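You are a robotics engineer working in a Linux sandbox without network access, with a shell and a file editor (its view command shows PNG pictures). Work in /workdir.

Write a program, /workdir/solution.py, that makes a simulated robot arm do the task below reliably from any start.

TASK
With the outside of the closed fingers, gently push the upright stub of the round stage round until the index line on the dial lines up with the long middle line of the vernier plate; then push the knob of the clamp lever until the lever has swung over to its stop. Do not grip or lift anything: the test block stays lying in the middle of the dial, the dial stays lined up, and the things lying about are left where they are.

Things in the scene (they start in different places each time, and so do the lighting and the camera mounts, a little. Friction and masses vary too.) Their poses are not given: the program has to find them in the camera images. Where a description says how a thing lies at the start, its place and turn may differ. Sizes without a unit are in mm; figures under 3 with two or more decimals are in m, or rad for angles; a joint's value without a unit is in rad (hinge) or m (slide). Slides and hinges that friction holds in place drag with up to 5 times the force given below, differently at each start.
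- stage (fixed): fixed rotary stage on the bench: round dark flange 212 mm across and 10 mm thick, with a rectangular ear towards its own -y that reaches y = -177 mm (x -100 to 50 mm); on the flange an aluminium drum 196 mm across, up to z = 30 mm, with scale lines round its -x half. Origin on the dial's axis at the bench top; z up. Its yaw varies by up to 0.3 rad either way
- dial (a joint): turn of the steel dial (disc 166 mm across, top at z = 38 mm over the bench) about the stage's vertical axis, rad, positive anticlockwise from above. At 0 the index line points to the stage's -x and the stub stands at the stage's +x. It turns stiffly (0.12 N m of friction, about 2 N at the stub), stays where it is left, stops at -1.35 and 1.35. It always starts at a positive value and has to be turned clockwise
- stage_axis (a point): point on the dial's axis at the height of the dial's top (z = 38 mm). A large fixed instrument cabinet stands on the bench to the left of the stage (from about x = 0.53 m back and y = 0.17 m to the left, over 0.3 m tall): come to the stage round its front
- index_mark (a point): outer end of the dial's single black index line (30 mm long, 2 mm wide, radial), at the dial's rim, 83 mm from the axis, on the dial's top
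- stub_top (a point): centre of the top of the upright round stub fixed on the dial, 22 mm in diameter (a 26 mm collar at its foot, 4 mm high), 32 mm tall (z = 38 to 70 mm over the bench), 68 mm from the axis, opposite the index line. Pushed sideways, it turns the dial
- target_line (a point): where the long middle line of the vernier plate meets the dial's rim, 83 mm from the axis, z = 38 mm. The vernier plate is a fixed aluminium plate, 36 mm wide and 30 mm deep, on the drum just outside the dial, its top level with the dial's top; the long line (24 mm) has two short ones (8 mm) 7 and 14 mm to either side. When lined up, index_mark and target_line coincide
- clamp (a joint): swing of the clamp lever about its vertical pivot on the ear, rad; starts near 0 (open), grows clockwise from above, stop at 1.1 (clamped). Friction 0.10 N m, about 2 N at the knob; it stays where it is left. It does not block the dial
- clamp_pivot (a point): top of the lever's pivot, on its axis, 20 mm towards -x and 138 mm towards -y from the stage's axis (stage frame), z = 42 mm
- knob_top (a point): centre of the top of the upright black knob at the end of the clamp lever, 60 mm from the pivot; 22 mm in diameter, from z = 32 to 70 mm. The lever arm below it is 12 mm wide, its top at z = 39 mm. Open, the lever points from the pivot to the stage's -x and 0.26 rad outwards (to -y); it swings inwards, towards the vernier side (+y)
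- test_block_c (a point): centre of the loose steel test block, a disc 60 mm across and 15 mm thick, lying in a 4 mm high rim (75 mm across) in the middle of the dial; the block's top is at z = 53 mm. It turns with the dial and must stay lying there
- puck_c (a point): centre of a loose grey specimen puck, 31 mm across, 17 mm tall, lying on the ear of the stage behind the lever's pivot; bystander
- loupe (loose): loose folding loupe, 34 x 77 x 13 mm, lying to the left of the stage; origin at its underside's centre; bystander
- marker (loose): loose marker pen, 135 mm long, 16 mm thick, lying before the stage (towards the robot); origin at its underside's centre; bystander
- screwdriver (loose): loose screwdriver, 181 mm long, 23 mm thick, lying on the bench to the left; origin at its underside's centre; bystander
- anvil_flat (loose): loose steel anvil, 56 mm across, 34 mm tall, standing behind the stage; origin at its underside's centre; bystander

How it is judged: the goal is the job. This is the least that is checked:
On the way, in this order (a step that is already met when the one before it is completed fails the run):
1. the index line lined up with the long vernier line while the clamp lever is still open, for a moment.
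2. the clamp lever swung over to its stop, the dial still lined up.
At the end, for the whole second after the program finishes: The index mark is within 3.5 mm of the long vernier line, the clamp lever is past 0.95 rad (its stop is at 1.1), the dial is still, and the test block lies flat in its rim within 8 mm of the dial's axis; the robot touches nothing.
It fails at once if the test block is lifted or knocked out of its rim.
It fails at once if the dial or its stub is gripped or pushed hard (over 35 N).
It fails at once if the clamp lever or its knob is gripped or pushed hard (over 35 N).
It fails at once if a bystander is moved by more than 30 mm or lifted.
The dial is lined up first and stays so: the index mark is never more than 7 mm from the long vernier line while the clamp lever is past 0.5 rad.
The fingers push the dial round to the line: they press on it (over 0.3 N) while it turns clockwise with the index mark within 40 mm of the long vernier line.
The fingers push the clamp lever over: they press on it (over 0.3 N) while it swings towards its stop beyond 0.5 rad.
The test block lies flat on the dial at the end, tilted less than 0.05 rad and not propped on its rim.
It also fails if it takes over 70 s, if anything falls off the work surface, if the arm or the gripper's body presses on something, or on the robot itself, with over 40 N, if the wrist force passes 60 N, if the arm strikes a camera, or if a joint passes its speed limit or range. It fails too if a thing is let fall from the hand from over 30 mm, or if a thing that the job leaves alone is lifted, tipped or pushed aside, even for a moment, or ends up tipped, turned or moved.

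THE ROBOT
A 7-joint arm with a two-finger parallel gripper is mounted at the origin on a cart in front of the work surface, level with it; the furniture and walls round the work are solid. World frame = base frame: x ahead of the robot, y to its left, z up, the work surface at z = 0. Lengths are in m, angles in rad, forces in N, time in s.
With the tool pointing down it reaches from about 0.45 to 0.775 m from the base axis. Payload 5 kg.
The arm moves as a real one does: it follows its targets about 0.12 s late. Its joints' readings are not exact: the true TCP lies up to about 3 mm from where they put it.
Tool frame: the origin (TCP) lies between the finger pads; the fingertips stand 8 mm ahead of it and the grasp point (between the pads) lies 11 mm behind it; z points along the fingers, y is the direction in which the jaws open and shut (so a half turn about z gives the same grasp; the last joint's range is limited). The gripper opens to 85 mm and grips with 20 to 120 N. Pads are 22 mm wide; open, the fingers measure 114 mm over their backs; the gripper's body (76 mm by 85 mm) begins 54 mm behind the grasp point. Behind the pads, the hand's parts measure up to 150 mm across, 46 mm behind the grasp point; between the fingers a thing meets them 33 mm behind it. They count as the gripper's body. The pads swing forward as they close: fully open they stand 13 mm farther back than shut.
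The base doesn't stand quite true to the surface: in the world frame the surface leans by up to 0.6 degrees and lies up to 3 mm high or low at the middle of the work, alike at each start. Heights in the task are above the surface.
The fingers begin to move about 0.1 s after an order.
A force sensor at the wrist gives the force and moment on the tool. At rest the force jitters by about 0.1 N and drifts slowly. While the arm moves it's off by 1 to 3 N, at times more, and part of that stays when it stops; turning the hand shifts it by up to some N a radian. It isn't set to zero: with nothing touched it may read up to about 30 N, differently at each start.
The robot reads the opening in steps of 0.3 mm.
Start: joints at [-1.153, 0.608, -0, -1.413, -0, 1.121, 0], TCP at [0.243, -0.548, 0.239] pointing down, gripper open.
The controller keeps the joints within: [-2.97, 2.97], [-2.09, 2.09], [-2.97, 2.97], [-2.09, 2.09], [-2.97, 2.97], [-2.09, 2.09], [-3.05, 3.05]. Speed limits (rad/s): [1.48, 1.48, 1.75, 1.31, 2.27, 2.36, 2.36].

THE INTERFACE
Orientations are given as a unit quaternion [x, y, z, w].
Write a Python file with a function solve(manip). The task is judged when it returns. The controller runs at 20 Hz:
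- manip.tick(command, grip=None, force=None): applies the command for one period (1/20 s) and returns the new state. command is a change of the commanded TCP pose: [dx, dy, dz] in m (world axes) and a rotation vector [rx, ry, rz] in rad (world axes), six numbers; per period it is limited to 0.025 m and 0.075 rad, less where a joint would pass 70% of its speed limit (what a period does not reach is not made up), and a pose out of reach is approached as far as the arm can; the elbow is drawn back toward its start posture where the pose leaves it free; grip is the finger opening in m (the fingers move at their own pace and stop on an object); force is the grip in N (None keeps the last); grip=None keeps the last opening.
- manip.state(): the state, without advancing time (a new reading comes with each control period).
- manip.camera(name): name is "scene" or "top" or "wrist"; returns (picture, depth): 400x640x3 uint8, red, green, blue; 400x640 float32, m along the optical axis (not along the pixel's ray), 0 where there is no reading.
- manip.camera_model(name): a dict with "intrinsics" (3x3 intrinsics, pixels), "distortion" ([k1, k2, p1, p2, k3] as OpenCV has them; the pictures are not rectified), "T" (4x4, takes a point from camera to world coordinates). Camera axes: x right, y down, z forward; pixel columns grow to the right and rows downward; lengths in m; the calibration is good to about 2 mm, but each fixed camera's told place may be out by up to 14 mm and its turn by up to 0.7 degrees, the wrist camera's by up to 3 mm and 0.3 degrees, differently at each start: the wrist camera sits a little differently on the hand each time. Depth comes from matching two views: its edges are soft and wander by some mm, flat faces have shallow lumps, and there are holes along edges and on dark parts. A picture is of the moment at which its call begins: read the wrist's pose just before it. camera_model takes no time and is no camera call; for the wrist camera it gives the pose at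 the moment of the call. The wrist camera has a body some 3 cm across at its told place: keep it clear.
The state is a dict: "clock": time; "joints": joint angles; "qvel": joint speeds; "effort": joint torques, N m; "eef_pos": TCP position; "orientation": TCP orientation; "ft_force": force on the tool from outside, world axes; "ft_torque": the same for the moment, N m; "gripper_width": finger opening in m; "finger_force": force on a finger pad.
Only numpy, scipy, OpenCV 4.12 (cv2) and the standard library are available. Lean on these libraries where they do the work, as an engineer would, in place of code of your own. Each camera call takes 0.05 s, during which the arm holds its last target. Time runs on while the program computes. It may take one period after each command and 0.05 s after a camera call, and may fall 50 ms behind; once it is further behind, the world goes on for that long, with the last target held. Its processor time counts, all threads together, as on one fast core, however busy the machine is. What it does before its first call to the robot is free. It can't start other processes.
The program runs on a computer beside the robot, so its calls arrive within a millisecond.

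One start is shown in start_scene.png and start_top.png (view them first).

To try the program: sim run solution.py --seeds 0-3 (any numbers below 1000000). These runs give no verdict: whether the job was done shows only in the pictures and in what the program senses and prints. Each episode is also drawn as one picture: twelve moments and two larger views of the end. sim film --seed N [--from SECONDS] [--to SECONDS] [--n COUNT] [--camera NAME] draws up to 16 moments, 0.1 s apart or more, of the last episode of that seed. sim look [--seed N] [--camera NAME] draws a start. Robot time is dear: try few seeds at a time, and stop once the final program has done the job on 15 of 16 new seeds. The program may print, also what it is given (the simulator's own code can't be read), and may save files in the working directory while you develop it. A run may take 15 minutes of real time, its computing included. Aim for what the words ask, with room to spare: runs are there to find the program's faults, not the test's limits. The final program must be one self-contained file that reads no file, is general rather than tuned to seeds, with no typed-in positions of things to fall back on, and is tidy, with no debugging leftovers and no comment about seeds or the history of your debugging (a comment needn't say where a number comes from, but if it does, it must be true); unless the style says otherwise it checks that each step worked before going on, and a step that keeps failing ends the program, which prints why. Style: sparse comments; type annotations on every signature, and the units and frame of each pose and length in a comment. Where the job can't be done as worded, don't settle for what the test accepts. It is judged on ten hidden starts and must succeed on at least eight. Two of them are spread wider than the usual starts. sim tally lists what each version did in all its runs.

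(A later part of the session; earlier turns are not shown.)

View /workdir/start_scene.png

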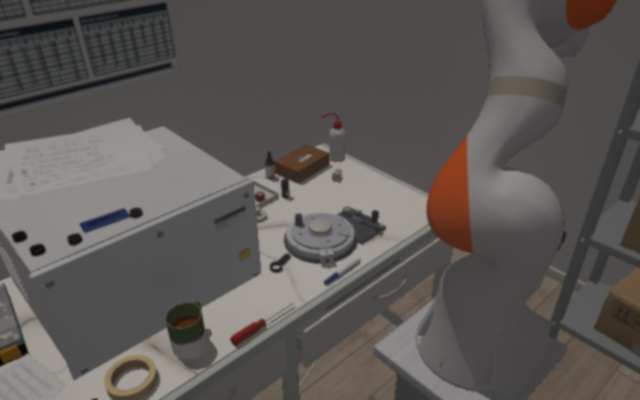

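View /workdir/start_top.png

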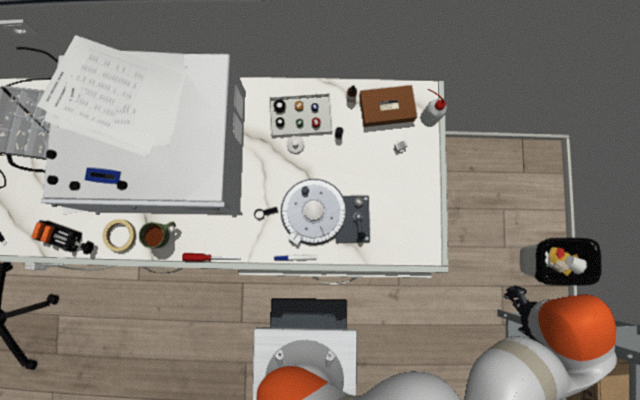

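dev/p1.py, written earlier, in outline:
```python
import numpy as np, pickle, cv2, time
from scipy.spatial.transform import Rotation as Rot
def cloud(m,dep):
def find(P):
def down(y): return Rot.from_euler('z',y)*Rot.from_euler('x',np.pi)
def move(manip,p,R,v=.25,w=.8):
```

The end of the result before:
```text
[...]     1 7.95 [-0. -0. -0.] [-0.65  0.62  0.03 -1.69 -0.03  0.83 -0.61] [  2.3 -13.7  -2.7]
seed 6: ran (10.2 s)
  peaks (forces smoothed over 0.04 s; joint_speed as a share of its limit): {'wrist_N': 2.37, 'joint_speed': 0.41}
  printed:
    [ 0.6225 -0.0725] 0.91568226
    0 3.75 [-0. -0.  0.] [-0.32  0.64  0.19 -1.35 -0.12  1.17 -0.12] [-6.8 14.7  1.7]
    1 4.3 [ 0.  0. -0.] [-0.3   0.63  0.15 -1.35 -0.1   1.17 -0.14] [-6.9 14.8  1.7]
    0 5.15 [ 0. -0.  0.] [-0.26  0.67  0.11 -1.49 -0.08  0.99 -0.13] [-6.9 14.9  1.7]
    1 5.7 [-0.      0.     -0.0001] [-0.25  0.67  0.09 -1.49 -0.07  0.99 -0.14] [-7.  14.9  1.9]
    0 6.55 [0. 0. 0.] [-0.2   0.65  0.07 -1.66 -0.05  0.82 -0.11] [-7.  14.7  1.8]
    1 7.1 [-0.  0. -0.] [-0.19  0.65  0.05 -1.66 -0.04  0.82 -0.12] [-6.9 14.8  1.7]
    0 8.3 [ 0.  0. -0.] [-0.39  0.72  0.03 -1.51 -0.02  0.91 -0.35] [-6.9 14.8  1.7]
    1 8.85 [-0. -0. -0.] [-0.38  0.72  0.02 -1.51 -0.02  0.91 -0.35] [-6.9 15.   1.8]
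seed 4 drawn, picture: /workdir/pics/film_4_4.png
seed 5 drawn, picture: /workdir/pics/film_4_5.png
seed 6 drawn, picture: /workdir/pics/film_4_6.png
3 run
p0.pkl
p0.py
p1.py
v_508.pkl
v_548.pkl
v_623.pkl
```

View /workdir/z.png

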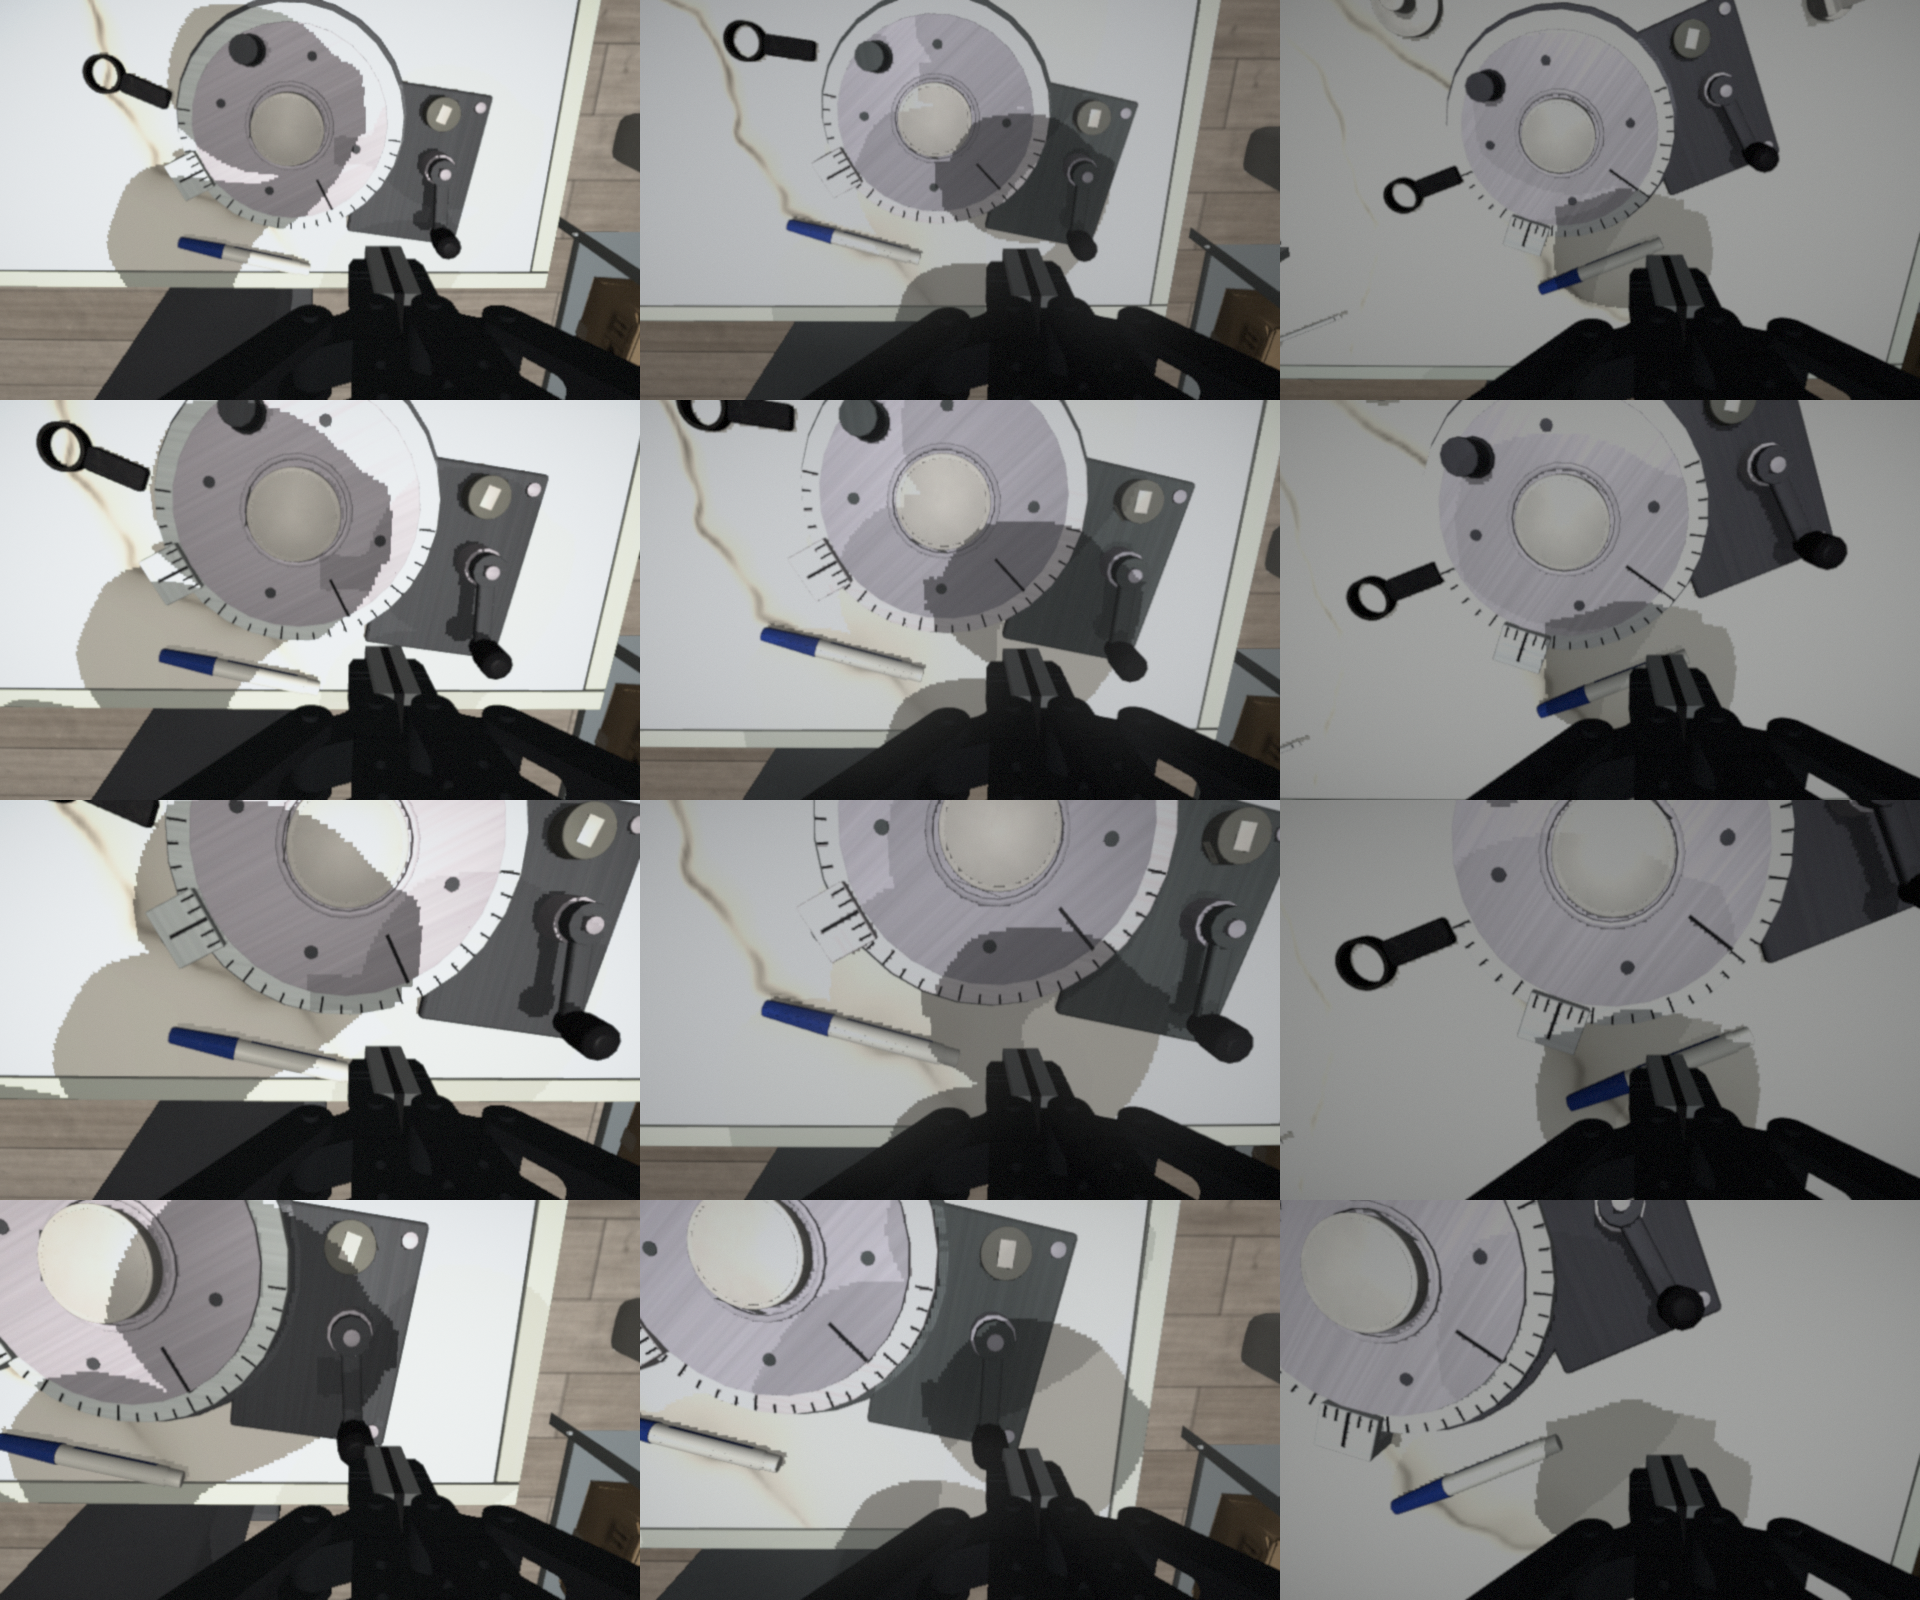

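```bash
cd /workdir; cat > dev/a1.py <<'E'
import cv2,numpy as np,pickle,glob,sys
sys.path.insert(0,'dev');from p1 import cloud
rows=[]
for f in sorted(glob.glob('dev/v_*.pkl')):
    d=pickle.load(open(f,'rb'));c=d['c'];row=[]
    for m,rgb,dep,s in d['v'][:2]:
        P=cloud(m,dep)
        r=np.hypot(*(P[:,:2]-c).T)
        k=(r>.045)&(r<.072)&(P[:,2]<.05);z=np.median(P[k,2]);print(f,z,P[k,2].std(),np.linalg.lstsq(np.c_[P[k,:2]-c,np.ones(k.sum())],P[k,2],rcond=None)[0],np.median(P[r<.02,2]))
        i,j=np.mgrid[:480,:480];W=np.dstack([c[0]+.14-i*.0007,c[1]+.13-j*.0007,np.full(i.shape,z)]).reshape(-1,3)
        Ti=np.linalg.inv(m['T']);uv=cv2.projectPoints(W,cv2.Rodrigues(Ti[:3,:3])[0],Ti[:3,3],m['intrinsics'],m['distortion'])[0].reshape(480,480,2).astype('f4')
        o=cv2.remap(rgb[...,::-1],uv,None,cv2.INTER_CUBIC)
        for R in (83,):cv2.circle(o,(186,200),int(R/.7),(0,255,0))
        h=np.zeros((480,480,3),'u1');ij=((np.array([c[0]+.14,c[1]+.13])-P[:,:2])/.0007).astype(int);ok=(ij>=0).all(1)&(ij<479).all(1)&(P[:,2]<.1)
        col=cv2.applyColorMap(np.clip((P[ok,2]+.01)/.09*255,0,255).astype('u1'),cv2.COLORMAP_JET)[:,0]
        for a in (0,1):
            for b in (0,1):h[ij[ok,0]+a,ij[ok,1]+b]=col
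        row+=[o,h]
    rows.append(np.hstack(row))
cv2.imwrite('z.png',np.vstack(rows))
E
python3 dev/a1.py
```

View /workdir/z.png

View /workdir/pics/film_4_6.png

```text
dev/v_508.pkl 0.042442156829718275 0.000928328688529903 [0.00904581 0.00145382 0.04243427] 0.3085119638679514
dev/v_508.pkl 0.041834989145270673 0.0008911664672921172 [0.00807718 0.00059189 0.04182905] 0.0569381477338865
dev/v_548.pkl 0.04029676246547409 0.0012365879452375438 [0.01154897 0.00104318 0.04030534] 0.3071756393621736
dev/v_548.pkl 0.0399819999362348 0.001262436408017436 [0.01210663 0.00093723 0.03999674] 0.05500376079533645
dev/v_623.pkl 0.04444650747689294 0.0008674733764791443 [0.00514671 0.00348451 0.04444685] 0.30569474831098564
dev/v_623.pkl 0.044135546840459006 0.0008312947201798991 [0.00555946 0.00441561 0.0441359 ] 0.059296686874047266
```

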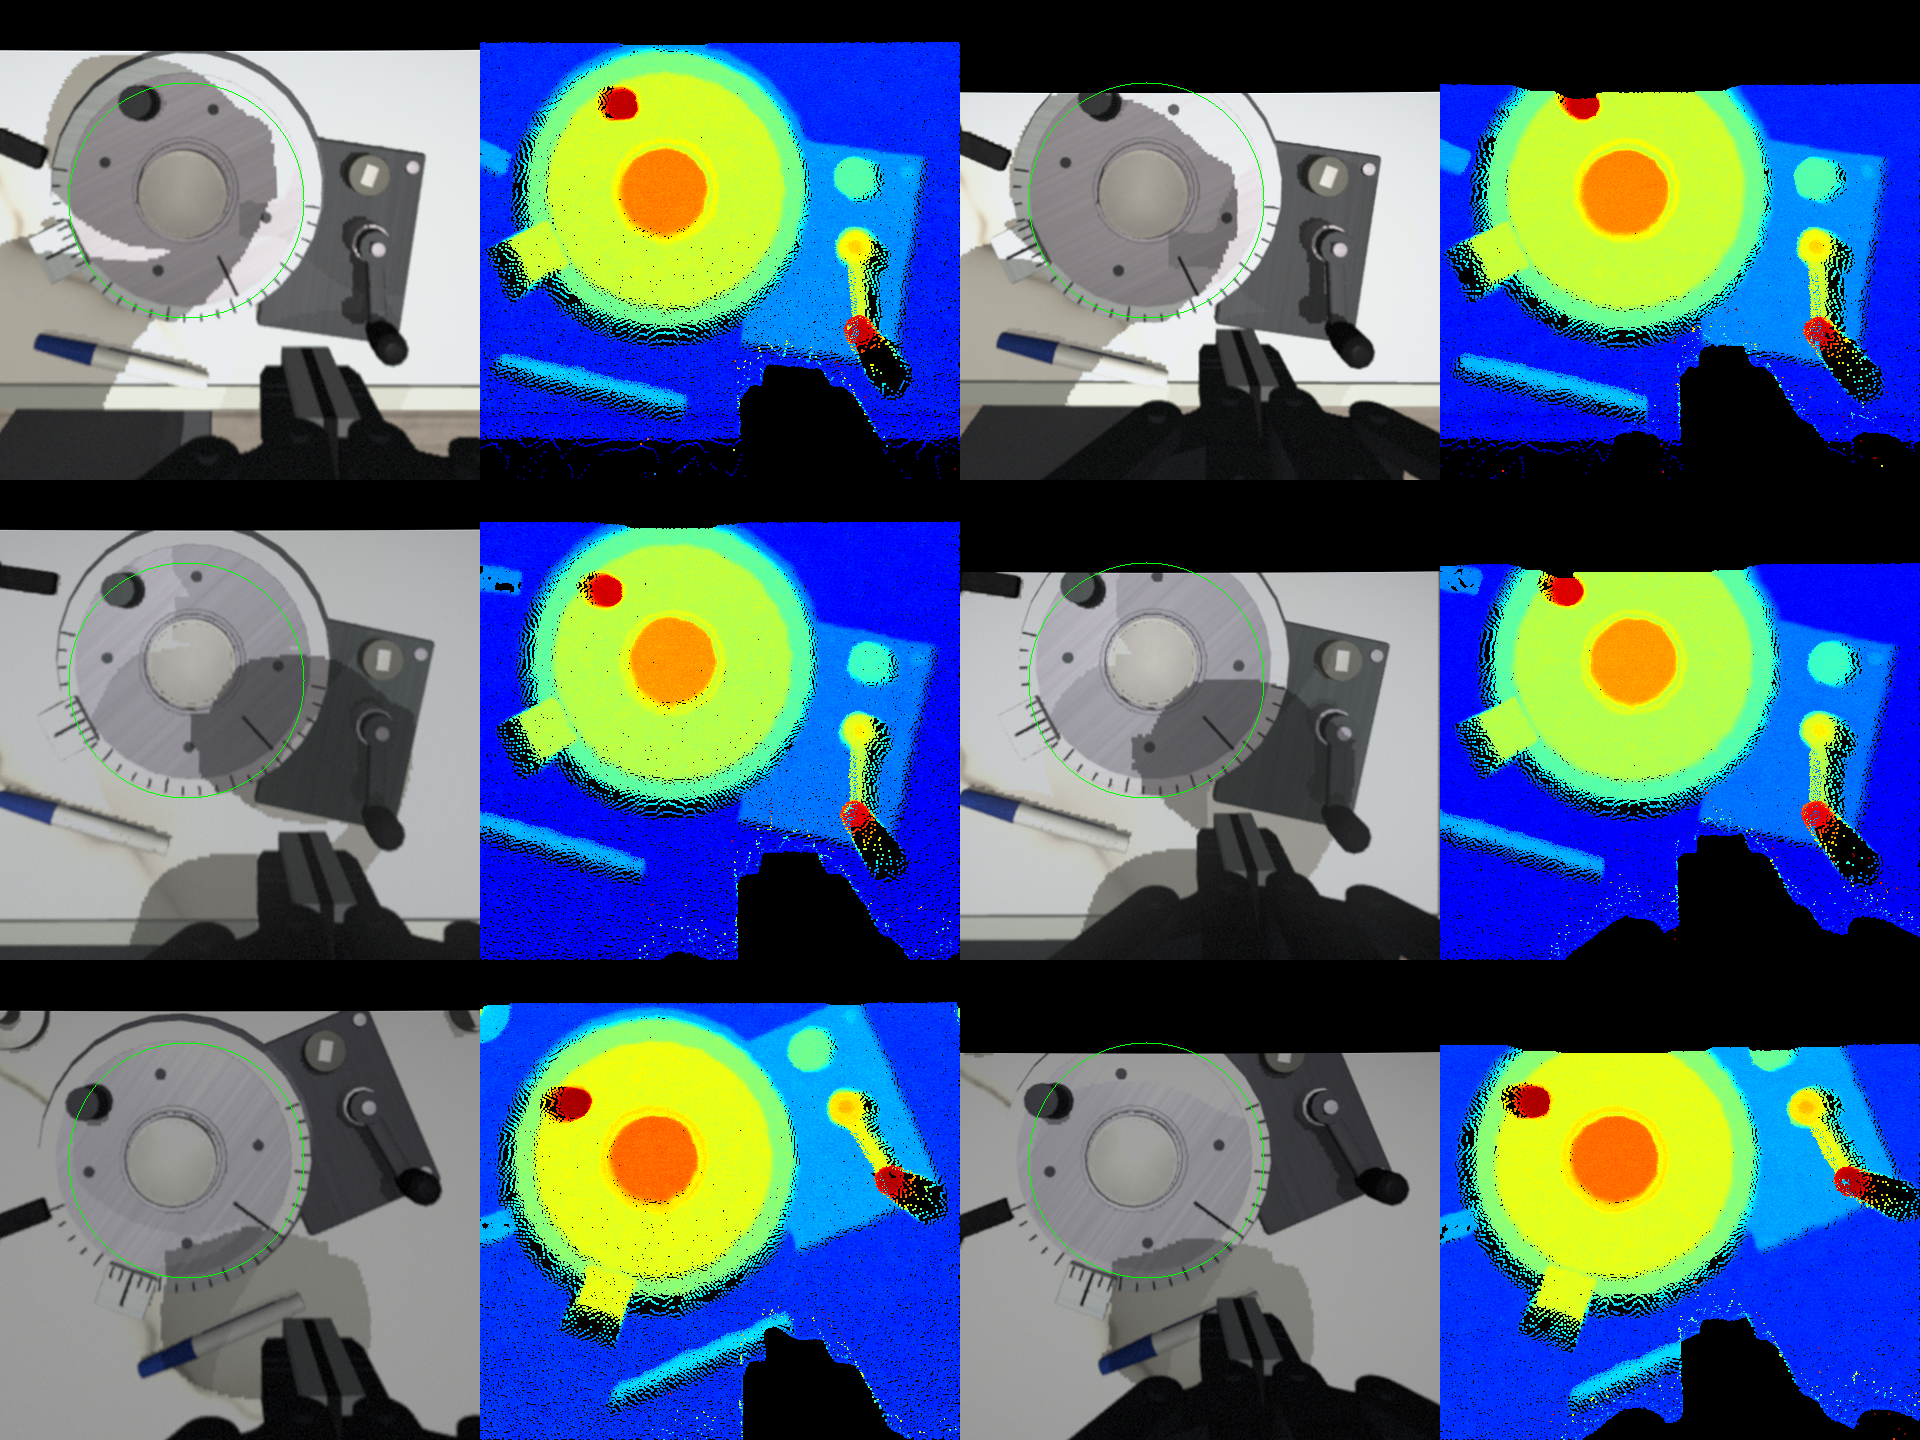

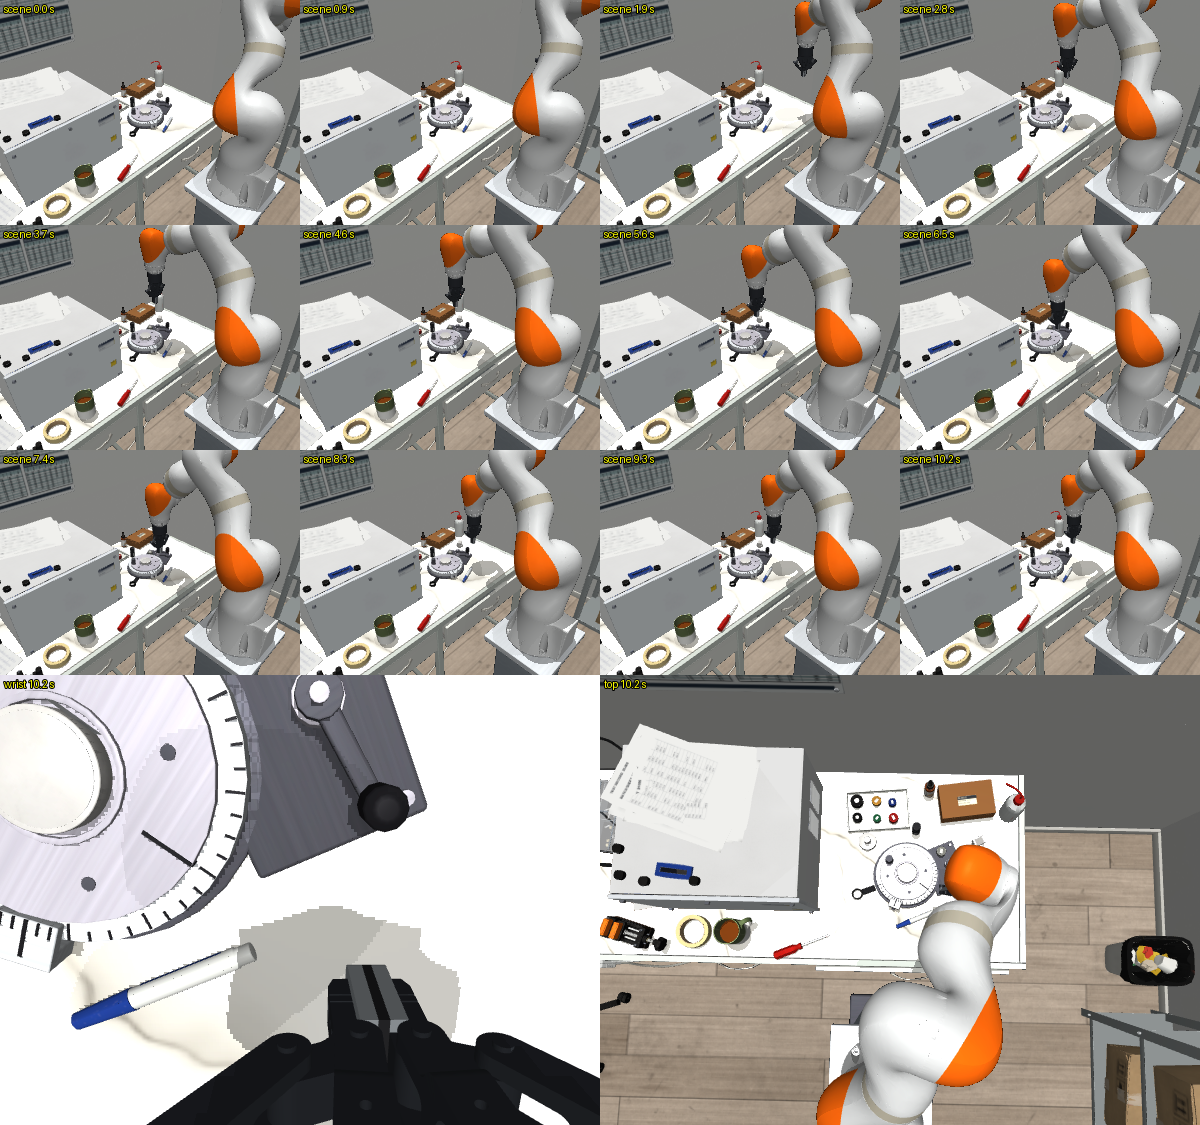

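```bash
cd /workdir; cat > solution.py <<'E'
"""Line up the dial of the rotary stage with its vernier, then swing the clamp lever to its stop.

Units are m, rad, N and s. Positions are in the world frame unless a comment says otherwise.
Bearings and yaws are about world z, anticlockwise from world x.
"""
from dataclasses import dataclass
from typing import Any, Iterator

import cv2
import numpy as np
from scipy.optimize import least_squares
from scipy.spatial.transform import Rotation

# Stage, m; radii are from the dial's axis, heights are above the dial's top.
DIAL_RADIUS = 0.083
STUB_ORBIT = 0.068
PIVOT_ORBIT = float(np.hypot(0.020, 0.138))
DRUM_HEIGHT = -0.008
BLOCK_HEIGHT = 0.015
LEVER_HEIGHT = 0.001
POST_HEIGHT = 0.032  # stub and knob alike
POST_RADIUS = 0.011  # m, about the post's own axis
LEVER_LENGTH = 0.060  # m, pivot to knob
PIVOT_BEARING = float(np.arctan2(-0.138, -0.020))  # rad, stage frame
LEVER_OPEN = np.pi + 0.26  # rad, stage frame
LEVER_STOP = 1.1  # rad, clockwise from open

# Hand, m, tool frame.
FINGER_BACK = 0.008  # TCP to the back of a closed fingertip, along y
FINGERTIP = 0.008  # TCP to the fingertips, along z
WRIST_LENGTH = 0.28  # TCP to the arm's wrist centre, along -z

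UPRIGHT_REACH = (0.445, 0.765)  # m from the base axis; outside it the hand leans
VIEW_OFFSET = np.array([-0.035, -0.015])  # m, world xy, dial's axis to the TCP for a survey
VIEW_Z = 0.25  # m, world z of the TCP for a survey
PUSH_DEPTH = 0.016  # m, fingertips below a post's top while pushing
HOVER = 0.022  # m, fingertips above a post's top before and after a push
GAP = 0.011  # m, finger to post while going down and up
CAMERA_ROOM = 0.05  # m, horizontal, wrist camera to anything tall

PUSH_SPEED = 0.025  # m/s at the post
CREEP_SPEED = 0.005  # m/s at the post
FORCE_LIMIT = 22.0  # N
DESCENT_LIMIT = 7.0  # N
STOP_RISE = 4.0  # N above the sliding drag
STOP_ZONE = 0.15  # rad either side of the lever's expected stop
FIRST_SHORTFALL = 0.10  # rad left for the calibrated second push
ALIGN_AIM = 0.0008  # m along the dial's rim
ALIGN_LIMIT = 0.002  # m along the dial's rim
CLAMPED = 1.03  # rad, least lever swing that a survey must show
DIAL_DEADLINE, LEVER_DEADLINE = 40.0, 54.0  # s, no new push starts later
PERIOD = 0.05  # s


class Failure(Exception):
    """A step did not work."""


def unit(bearing: float | np.ndarray) -> np.ndarray:
    return np.stack([np.cos(bearing), np.sin(bearing)], axis=-1)


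def wrap(angle: float | np.ndarray) -> float | np.ndarray:
    return (angle + np.pi) % (2 * np.pi) - np.pi


def polar(points: np.ndarray, origin: np.ndarray) -> tuple[np.ndarray, np.ndarray]:
    """Radius (m) and bearing (rad) of points about origin, all in world xy."""
    offset = points[..., :2] - origin
    return np.hypot(offset[..., 0], offset[..., 1]), np.arctan2(offset[..., 1], offset[..., 0])


class Picture:
    """One camera frame with its calibration."""

    def __init__(self, model: dict[str, Any], colour: np.ndarray, depth: np.ndarray) -> None:
        self.intrinsics, self.distortion = model["intrinsics"], model["distortion"]
        self.pose = model["T"]  # camera to world, m
        self.log_grey = np.log(cv2.cvtColor(colour, cv2.COLOR_RGB2GRAY).astype(np.float32) + 8)
        rows, cols = np.nonzero(depth > 0)
        pixels = np.stack([cols, rows], axis=-1).astype(np.float32)[:, None]
        rays = cv2.undistortPoints(pixels, self.intrinsics, self.distortion)[:, 0]
        local = np.c_[rays, np.ones(len(rays))] * depth[rows, cols, None]  # m, camera frame
        self.points = local @ self.pose[:3, :3].T + self.pose[:3, 3]  # m, world

    def brightness(self, points: np.ndarray) -> np.ndarray:
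        """Log brightness at a 2-D grid of points (m, world)."""
        local = (points.reshape(-1, 3) - self.pose[:3, 3]) @ self.pose[:3, :3]  # m, camera frame
        pixels = cv2.projectPoints(local, np.zeros(3), np.zeros(3), self.intrinsics, self.distortion)[0]
        grid = pixels.reshape(*points.shape[:2], 2).astype(np.float32)
        return cv2.remap(self.log_grey, grid, None, cv2.INTER_LINEAR, borderMode=cv2.BORDER_REPLICATE)


@dataclass
class Plane:
    """The dial's top: world z = coefficients . (x, y, 1), m."""
    coefficients: np.ndarray

    def z(self, xy: np.ndarray) -> np.ndarray:
        return xy[..., :2] @ self.coefficients[:2] + self.coefficients[2]


@dataclass
class Stage:
    top: Plane
    axis: np.ndarray  # m, world xy
    pivot: np.ndarray  # m, world xy
    target: float  # rad, world bearing of the stub from the axis when the lines meet
    error: float  # rad, clockwise turn that the dial still needs
    lever_open: float  # rad, world bearing of the open lever from the pivot
    swing: float  # rad, clockwise from open


def locate_stage(points: np.ndarray) -> np.ndarray:
    """Rough dial axis (m, world xy) from an overhead cloud (m, world)."""
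    cell, reach, half = 0.005, 0.9, 24  # m per cell; m mapped round the base; template cells
    edges = [np.arange(0, reach, cell), np.arange(-reach, reach, cell)]
    count = np.histogram2d(points[:, 0], points[:, 1], edges)[0]
    total = np.histogram2d(points[:, 0], points[:, 1], edges, weights=np.clip(points[:, 2], -0.02, 0.09))[0]
    heights = (total / np.maximum(count, 1)).astype(np.float32)
    radius = np.hypot(*np.mgrid[-half:half + 1, -half:half + 1]) * cell
    # The stage's radial profile, m above the bench.
    profile = np.interp(radius, [0.028, 0.034, 0.080, 0.095, 0.108], [0.053, 0.038, 0.038, 0.030, 0.0])
    match = cv2.matchTemplate(heights, profile.astype(np.float32), cv2.TM_CCOEFF_NORMED)
    _, best, _, (col, row) = cv2.minMaxLoc(match)
    if best < 0.7:
        raise Failure(f"the top camera does not show the stage (match {best:.2f})")
    return np.array([edges[0][row + half], edges[1][col + half]]) + cell / 2


def cluster_centre(xy: np.ndarray, start: np.ndarray, radius: float, name: str) -> np.ndarray:
    """Centre of the patch of points near start; all m, world xy."""
    centre = start
    for _ in range(10):
        near = xy[polar(xy, centre)[0] < radius]
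        if len(near) < 60:
            raise Failure(f"cannot see the {name}")
        centre = near.mean(axis=0)
    return centre


def cluster_bearing(bearings: np.ndarray, half_width: float, name: str) -> float:
    """Middle of the densest run of bearings, rad."""
    candidates = np.arange(-np.pi, np.pi, half_width / 3)
    counts = (np.abs(wrap(bearings[None] - candidates[:, None])) < half_width).sum(axis=1)
    if counts.max() < 60:
        raise Failure(f"cannot see the {name}")
    middle = candidates[counts.argmax()]
    for _ in range(5):
        offsets = wrap(bearings - middle)
        middle += offsets[np.abs(offsets) < 1.2 * half_width].mean()
    return float(wrap(middle))


def fit_dial(points: np.ndarray, eye: np.ndarray, rough: np.ndarray) -> tuple[Plane, np.ndarray]:
    """The dial's top and axis (m, world xy) from a cloud seen from eye (m, world)."""
    radius = polar(points, rough)[0]
    ring = points[(radius > 0.045) & (radius < 0.072), 2]
    if len(ring) < 1000:
        raise Failure("cannot see the dial")
    level = np.median(ring)
    block = points[np.abs(points[:, 2] - level - BLOCK_HEIGHT) < 0.004, :2]
    axis = cluster_centre(block, rough, 0.036, "test block")

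    radius = polar(points, axis)[0]
    face = points[(radius > 0.045) & (radius < 0.075) & (np.abs(points[:, 2] - level) < 0.004)]
    top = Plane(np.linalg.lstsq(np.c_[face[:, :2], np.ones(len(face))], face[:, 2], rcond=None)[0])

    # Slid along their rays into the dial's plane, the points step down to the drum at the rim.
    edge = points[np.abs(radius - DIAL_RADIUS) < 0.012][::3]
    height = edge[:, 2] - top.z(edge)
    flat = eye[:2] + (edge[:, :2] - eye[:2]) * ((eye[2] - top.z(edge)) / (eye[2] - edge[:, 2]))[:, None]

    def residual(circle: np.ndarray) -> np.ndarray:
        outside = polar(flat, circle[:2])[0] - circle[2]
        return 1000 * (height - DRUM_HEIGHT * (1 + np.tanh(outside / 0.002)) / 2)  # mm

    circle = least_squares(residual, np.r_[axis, DIAL_RADIUS], loss="cauchy", f_scale=2.0,
                           x_scale=0.001, max_nfev=30).x
    if abs(circle[2] - DIAL_RADIUS) > 0.004:
        raise Failure(f"the dial's radius reads {1000 * circle[2]:.0f} mm")
    return top, circle[:2]


def line_bearing(picture: Picture, top: Plane, axis: np.ndarray, span: tuple[float, float],
                 guess: float, name: str) -> float:
    """Bearing of the dark radial line near guess that covers span (m from the axis)."""
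    bearings = guess + np.arange(-0.14, 0.14, 0.002)
    centres = axis + unit(bearings)[:, None] * np.linspace(*span, 20)[None, :, None]

    def shade(sideways: float) -> np.ndarray:
        xy = centres + sideways * unit(bearings + np.pi / 2)[:, None]  # m, world
        return picture.brightness(np.dstack([xy, top.z(xy)]))

    # A line is darker than both its sides; the edge of a shadow is not.
    contrast = np.median(np.minimum(shade(-0.003), shade(0.003)) - shade(0.0), axis=1)
    peak = contrast.argmax()
    if contrast[peak] < 0.15:
        raise Failure(f"cannot see the {name}")
    weights = np.clip(contrast - contrast[peak] / 2, 0, None) * (np.abs(bearings - bearings[peak]) < 0.03)
    return float(np.average(bearings, weights=weights))


def measure_stage(picture: Picture, rough: np.ndarray) -> Stage:
    """Measure the stage in a wrist picture, given its rough axis (m, world xy)."""
    points = picture.points
    points = points[(polar(points, rough)[0] < 0.24) & (points[:, 2] < 0.11)]
    top, axis = fit_dial(points, picture.pose[:3, 3], rough)
    height = points[:, 2] - top.z(points)  # m above the dial's top
    radius, bearing = polar(points, axis)
    post_top = np.abs(height - POST_HEIGHT) < 0.005
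    lever_top = np.abs(height - LEVER_HEIGHT) < 0.005

    stub = cluster_bearing(bearing[post_top & (np.abs(radius - STUB_ORBIT) < 0.013)], 0.17, "stub")
    plate = cluster_bearing(bearing[(np.abs(height) < 0.003) & (np.abs(radius - 0.098) < 0.009)],
                            0.19, "vernier plate")
    index = line_bearing(picture, top, axis, (0.060, 0.081), stub + np.pi, "index line")
    vernier = line_bearing(picture, top, axis, (0.092, 0.104), plate, "long vernier line")

    # The pivot is sought where the stage's yaw can put it.
    hub = lever_top & (np.abs(radius - PIVOT_ORBIT) < 0.012) & (np.abs(wrap(bearing - PIVOT_BEARING)) < 0.7)
    start = axis + PIVOT_ORBIT * unit(cluster_bearing(bearing[hub], 0.08, "lever's pivot"))
    pivot = cluster_centre(points[lever_top, :2], start, 0.014, "lever's pivot")
    distance, direction = polar(pivot, axis)
    if abs(distance - PIVOT_ORBIT) > 0.006:
        raise Failure(f"the lever's pivot reads {1000 * distance:.0f} mm from the axis")
    lever_open = LEVER_OPEN + float(wrap(direction - PIVOT_BEARING))

    radius, bearing = polar(points, pivot)
    arm = lever_top & (np.abs(radius - 0.034) < 0.012)
    knob = post_top & (np.abs(radius - LEVER_LENGTH) < 0.012)
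    lever = cluster_bearing(bearing[arm | knob], 0.2, "lever")
    return Stage(top, axis, pivot, float(wrap(vernier - np.pi)), float(wrap(index - vernier)),
                 lever_open, float(wrap(lever_open - lever)))


def hand_orientation(position: np.ndarray, yaw: float) -> Rotation:
    """Fingers down at position (m, world), tool x along yaw; leaning where reach demands it."""
    reach, bearing = polar(position, np.zeros(2))
    lean = np.clip((np.clip(reach, *UPRIGHT_REACH) - reach) / WRIST_LENGTH, -0.25, 0.25)
    return Rotation.from_rotvec(lean * np.r_[unit(bearing + np.pi / 2), 0]) * Rotation.from_euler("xz", [np.pi, yaw])


def ease(duration: float) -> np.ndarray:
    """Share of a move done after each period; its mean speed is 2/3 of its peak."""
    t = np.linspace(0, 1, max(int(np.ceil(duration / PERIOD)), 4) + 1)[1:]
    return t * t * (3 - 2 * t)


class Arm:
    """The robot with its fingers closed, and the TCP pose last commanded."""

    def __init__(self, manip: Any) -> None:
        self.manip = manip
        self.state = manip.state()
        self.position = np.array(self.state["eef_pos"])  # m, world
        self.orientation = Rotation.from_quat(self.state["orientation"])  # tool to world
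        tool_x = self.orientation.apply([1, 0, 0])
        self.yaw = float(np.arctan2(tool_x[1], tool_x[0]))
        self.zero = np.array(self.state["ft_force"])  # N, world
        camera = manip.camera_model("wrist")["T"][:3, 3]  # m, world
        self.camera_offset = self.orientation.inv().apply(camera - self.position)  # m, tool frame

    @property
    def force(self) -> np.ndarray:
        """N, world axes, relative to the last tare."""
        return self.state["ft_force"] - self.zero

    def step(self, position: np.ndarray, yaw: float) -> None:
        """Command the TCP to position (m, world) for one period."""
        orientation = hand_orientation(position, yaw)
        turn = (orientation * self.orientation.inv()).as_rotvec()
        self.state = self.manip.tick(np.r_[position - self.position, turn], grip=0.0, force=40.0)
        self.position, self.orientation, self.yaw = position, orientation, yaw

    def hold(self, periods: int) -> None:
        for _ in range(periods):
            self.step(self.position, self.yaw)

    def move(self, goal: np.ndarray, yaw: float, speed: float = 0.22, limit: float = FORCE_LIMIT) -> None:
        """Straight move to goal (m, world) at a mean speed (m/s), failing above limit (N)."""
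        start, start_yaw = self.position, self.yaw
        for share in ease(max(np.linalg.norm(goal - start) / speed, abs(yaw - start_yaw) / 0.8)):
            self.step(start + share * (goal - start), start_yaw + share * (yaw - start_yaw))
            if np.linalg.norm(self.force) > limit:
                raise Failure(f"unexpected contact at {np.round(self.state['eef_pos'], 3)}")

    def travel(self, goal: np.ndarray, yaw: float) -> None:
        """Free move to goal (m, world) that confirms the arrival and tares the force sensor."""
        for _ in range(3):
            self.move(goal, yaw)
            self.hold(6)
            self.zero = np.array(self.state["ft_force"])
            actual = Rotation.from_quat(self.state["orientation"])
            if (np.linalg.norm(self.state["eef_pos"] - goal) < 0.001
                    and (actual * self.orientation.inv()).magnitude() < 0.01):
                return
            self.position, self.orientation = np.array(self.state["eef_pos"]), actual
        raise Failure(f"cannot reach {np.round(goal, 3)}")

    def withdraw(self) -> None:
        """Straight up to the survey height."""
        self.move(np.r_[self.position[:2], max(self.position[2], VIEW_Z)], self.yaw, 0.1, np.inf)
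        self.hold(6)

    def picture(self, name: str) -> Picture:
        model = self.manip.camera_model(name)
        return Picture(model, *self.manip.camera(name))


@dataclass
class Crank:
    """An upright post that swings about a vertical axis, pushed with the back of a finger."""
    centre: np.ndarray  # m, world xy
    radius: float  # m, centre to the post's axis
    top: Plane
    sense: int  # +1 pushes anticlockwise, -1 clockwise
    yaw_shift: float = 0.0  # rad, tool yaw less the post's bearing
    yaw_cap: float = np.inf  # rad, world

    def yaw(self, bearing: float) -> float:
        return min(bearing + self.yaw_shift, self.yaw_cap)

    def normal(self, bearing: float) -> np.ndarray:
        """World xy direction in which the finger's back faces the post."""
        return self.sense * unit(self.yaw(bearing) - self.yaw_shift + np.pi / 2)

    def pose(self, bearing: float, gap: float = 0.0, rise: float = -PUSH_DEPTH) -> tuple[np.ndarray, float]:
        """TCP (m, world) and yaw, the finger gap (m) from the post and its tip rise (m) over the post's top."""
        post = self.centre + self.radius * unit(bearing)
        xy = post - (POST_RADIUS + FINGER_BACK + gap) * self.normal(bearing)
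        return np.r_[xy, self.top.z(post) + POST_HEIGHT + rise + FINGERTIP], self.yaw(bearing)


def keep_camera_clear(arm: Arm, crank: Crank, bearing: float, tall: np.ndarray) -> None:
    """Cap the hand's yaw so that the wrist camera stays off tall things (m, world xy)."""
    for cap in bearing - np.arange(0, 0.75, 0.05):
        crank.yaw_cap = np.inf if cap == bearing else cap
        poses = [crank.pose(b, GAP) for b in np.linspace(bearing, cap, 4)]
        cameras = [p + hand_orientation(p, yaw).apply(arm.camera_offset) for p, yaw in poses]
        if all(polar(tall, camera[:2])[0].min(initial=np.inf) > CAMERA_ROOM for camera in cameras):
            return
    raise Failure("no room for the hand beside the stub")


def engage(arm: Arm, crank: Crank, bearing: float) -> None:
    """Lower the fingers behind the post and close the gap."""
    arm.travel(*crank.pose(bearing, GAP, HOVER))
    if arm.state["gripper_width"] > 0.003:
        raise Failure("the fingers are not closed")
    arm.move(*crank.pose(bearing, GAP), speed=0.04, limit=DESCENT_LIMIT)
    arm.move(*crank.pose(bearing, 0.005), speed=0.02)
    arm.move(*crank.pose(bearing), speed=0.008)


def disengage(arm: Arm, crank: Crank, bearing: float) -> None:
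    arm.move(*crank.pose(bearing, GAP), speed=0.03, limit=np.inf)
    arm.move(*crank.pose(bearing, GAP, HOVER), speed=0.08)


def sweep(arm: Arm, crank: Crank, bearings: np.ndarray) -> Iterator[tuple[float, float]]:
    """Push the post through bearings, one a period; yields each with the post's resistance (N)."""
    for bearing in bearings:
        arm.step(*crank.pose(bearing))
        if np.linalg.norm(arm.force) > FORCE_LIMIT:
            disengage(arm, crank, bearing)
            raise Failure(f"a push met more than {FORCE_LIMIT:.0f} N")
        yield bearing, float(-arm.force[:2] @ crank.normal(bearing))


def push(arm: Arm, crank: Crank, start: float, end: float) -> list[float]:
    """Push the post between two bearings; returns its resistance (N) in each period."""
    shares = ease(0.6 + abs(end - start) * crank.radius / PUSH_SPEED)
    bearings = np.r_[start + shares * (end - start), np.full(5, end)]
    return [resistance for _, resistance in sweep(arm, crank, bearings)]


def survey(arm: Arm, axis: np.ndarray) -> Stage:
    """Measure the stage from above its rough axis (m, world xy), shifting the view if that fails."""
    for shift in ([0, 0, 0], [0.01, -0.03, -0.02], [0.015, 0.015, 0.02]):  # m, world
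        arm.travel(np.r_[axis + VIEW_OFFSET, VIEW_Z] + shift, 0.0)
        try:
            stage = measure_stage(arm.picture("wrist"), axis)
        except Failure as failure:
            reason = failure
            continue
        print(f"{arm.state['clock']:4.1f} s: index {1000 * DIAL_RADIUS * stage.error:+.1f} mm "
              f"from the vernier line, lever at {stage.swing:.2f} rad")
        return stage
    raise reason


def align_dial(arm: Arm, stage: Stage, tall: np.ndarray) -> Stage:
    """Push and re-measure until the lines meet; tall holds obstacle points (m, world xy)."""
    latest = stage
    lag: dict[int, float] = {}  # rad, commanded less reached bearing, for each sense of push
    while abs(latest.error) * DIAL_RADIUS > ALIGN_AIM and arm.state["clock"] < DIAL_DEADLINE:
        sense = -1 if latest.error > 0 else 1
        crank = Crank(stage.axis, STUB_ORBIT, stage.top, sense)
        start = stage.target + latest.error + lag.get(sense, 0.0)
        end = stage.target + lag.get(sense, 0.0)
        if not lag and abs(latest.error) > 2 * FIRST_SHORTFALL:
            end -= sense * FIRST_SHORTFALL
        keep_camera_clear(arm, crank, start, tall)
        engage(arm, crank, start)
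        push(arm, crank, start, end)
        disengage(arm, crank, end)
        latest = survey(arm, stage.axis)
        lag[sense] = end - (stage.target + latest.error)
        if abs(lag[sense]) > 0.2:
            raise Failure("the dial did not follow the finger")
    if abs(latest.error) * DIAL_RADIUS > ALIGN_LIMIT:
        raise Failure("the dial could not be lined up in time")
    return latest


def close_clamp(arm: Arm, stage: Stage) -> Stage:
    """Swing the lever until its stop is felt, and confirm that by sight."""
    while arm.state["clock"] < LEVER_DEADLINE:
        crank = Crank(stage.pivot, LEVER_LENGTH, stage.top, -1, yaw_shift=-np.pi)
        start, stop = stage.lever_open - stage.swing, stage.lever_open - LEVER_STOP
        bearing = min(start, stop + STOP_ZONE)
        engage(arm, crank, start)
        drag = float(np.median(push(arm, crank, start, bearing)[-20:]))
        creep = np.arange(bearing, stop - STOP_ZONE, -CREEP_SPEED * PERIOD / LEVER_LENGTH)
        for bearing, resistance in sweep(arm, crank, creep):
            if resistance > drag + STOP_RISE:
                break
        disengage(arm, crank, bearing)
        stage = survey(arm, stage.axis)
        if stage.swing > CLAMPED:
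            return stage
    raise Failure("the lever did not reach its stop")


def solve(manip: Any) -> None:
    arm = Arm(manip)
    try:
        overhead = arm.picture("top").points
        rough = locate_stage(overhead)
        stage = survey(arm, rough)
        # The wrist camera's view of the axis corrects the top camera's offset.
        tall = overhead[(overhead[:, 2] > 0.15) & (polar(overhead, rough)[0] < 0.3), :2] + stage.axis - rough
        stage = close_clamp(arm, align_dial(arm, stage, tall))
        if abs(stage.error) * DIAL_RADIUS > ALIGN_LIMIT:
            raise Failure("the dial moved while the lever was pushed")
        print("Done: the dial is lined up and clamped.")
    except Failure as failure:
        print(f"Stopped: {failure}")
        arm.withdraw()
E
cat > dev/a2.py <<'E'
import sys,pickle,glob,time;sys.path.insert(0,'.')
from solution import *
np.set_printoptions(precision=4,suppress=True)
for f in sorted(glob.glob('dev/v_*.pkl')):
    d=pickle.load(open(f,'rb'));P=Picture(*d['top']).points;c=locate_stage(P);print(f,c,d['c'])
    t=P[(P[:,2]>.15)&(P[:,0]>.45)&(P[:,0]<.8)&(P[:,1]>0)];print(' cabinet y',np.percentile(t[:,1],[0,.1,1]))
    for v in d['v'][:2]:
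        t=time.time()
        try:
            s=measure_stage(Picture(*v[:3]),c);print('  ',s.axis,s.pivot,np.array([np.linalg.norm(s.axis-s.pivot),s.target,s.error,s.lever_open-LEVER_OPEN,s.swing]),round(time.time()-t,2))
        except Failure as e:print(e)
E
python3 dev/a2.py
```

```text
dev/v_508.pkl [ 0.5075 -0.1775] [ 0.5075 -0.1775]
 cabinet y [0.2026 0.204  0.206 ]
   [ 0.515  -0.1773] [ 0.4759 -0.3083] [ 0.1367 -1.1095  1.5598 -0.1457  0.0488] 0.07
   [ 0.5148 -0.1776] [ 0.476  -0.3077] [ 0.1358 -1.1127  1.5638 -0.1457  0.043 ] 0.08
dev/v_548.pkl [ 0.5475 -0.1925] [ 0.5475 -0.1925]
 cabinet y [0.2079 0.2089 0.2103]
   [ 0.5605 -0.197 ] [ 0.5137 -0.3262] [ 0.1373 -1.0796  1.8194 -0.2033  0.0789] 0.06
   [ 0.5608 -0.1974] [ 0.5134 -0.3255] [ 0.1366 -1.0774  1.8157 -0.2107  0.0596] 0.07
dev/v_623.pkl [ 0.6225 -0.0725] [ 0.6225 -0.0725]
 cabinet y [0.1991 0.2007 0.2033]
   [ 0.6238 -0.0637] [ 0.659  -0.1974] [ 0.1383 -0.3458  1.2833  0.401   0.1081] 0.06
   [ 0.6239 -0.0643] [ 0.6597 -0.1967] [ 0.1371 -0.3479  1.2861  0.4081  0.1259] 0.08
```

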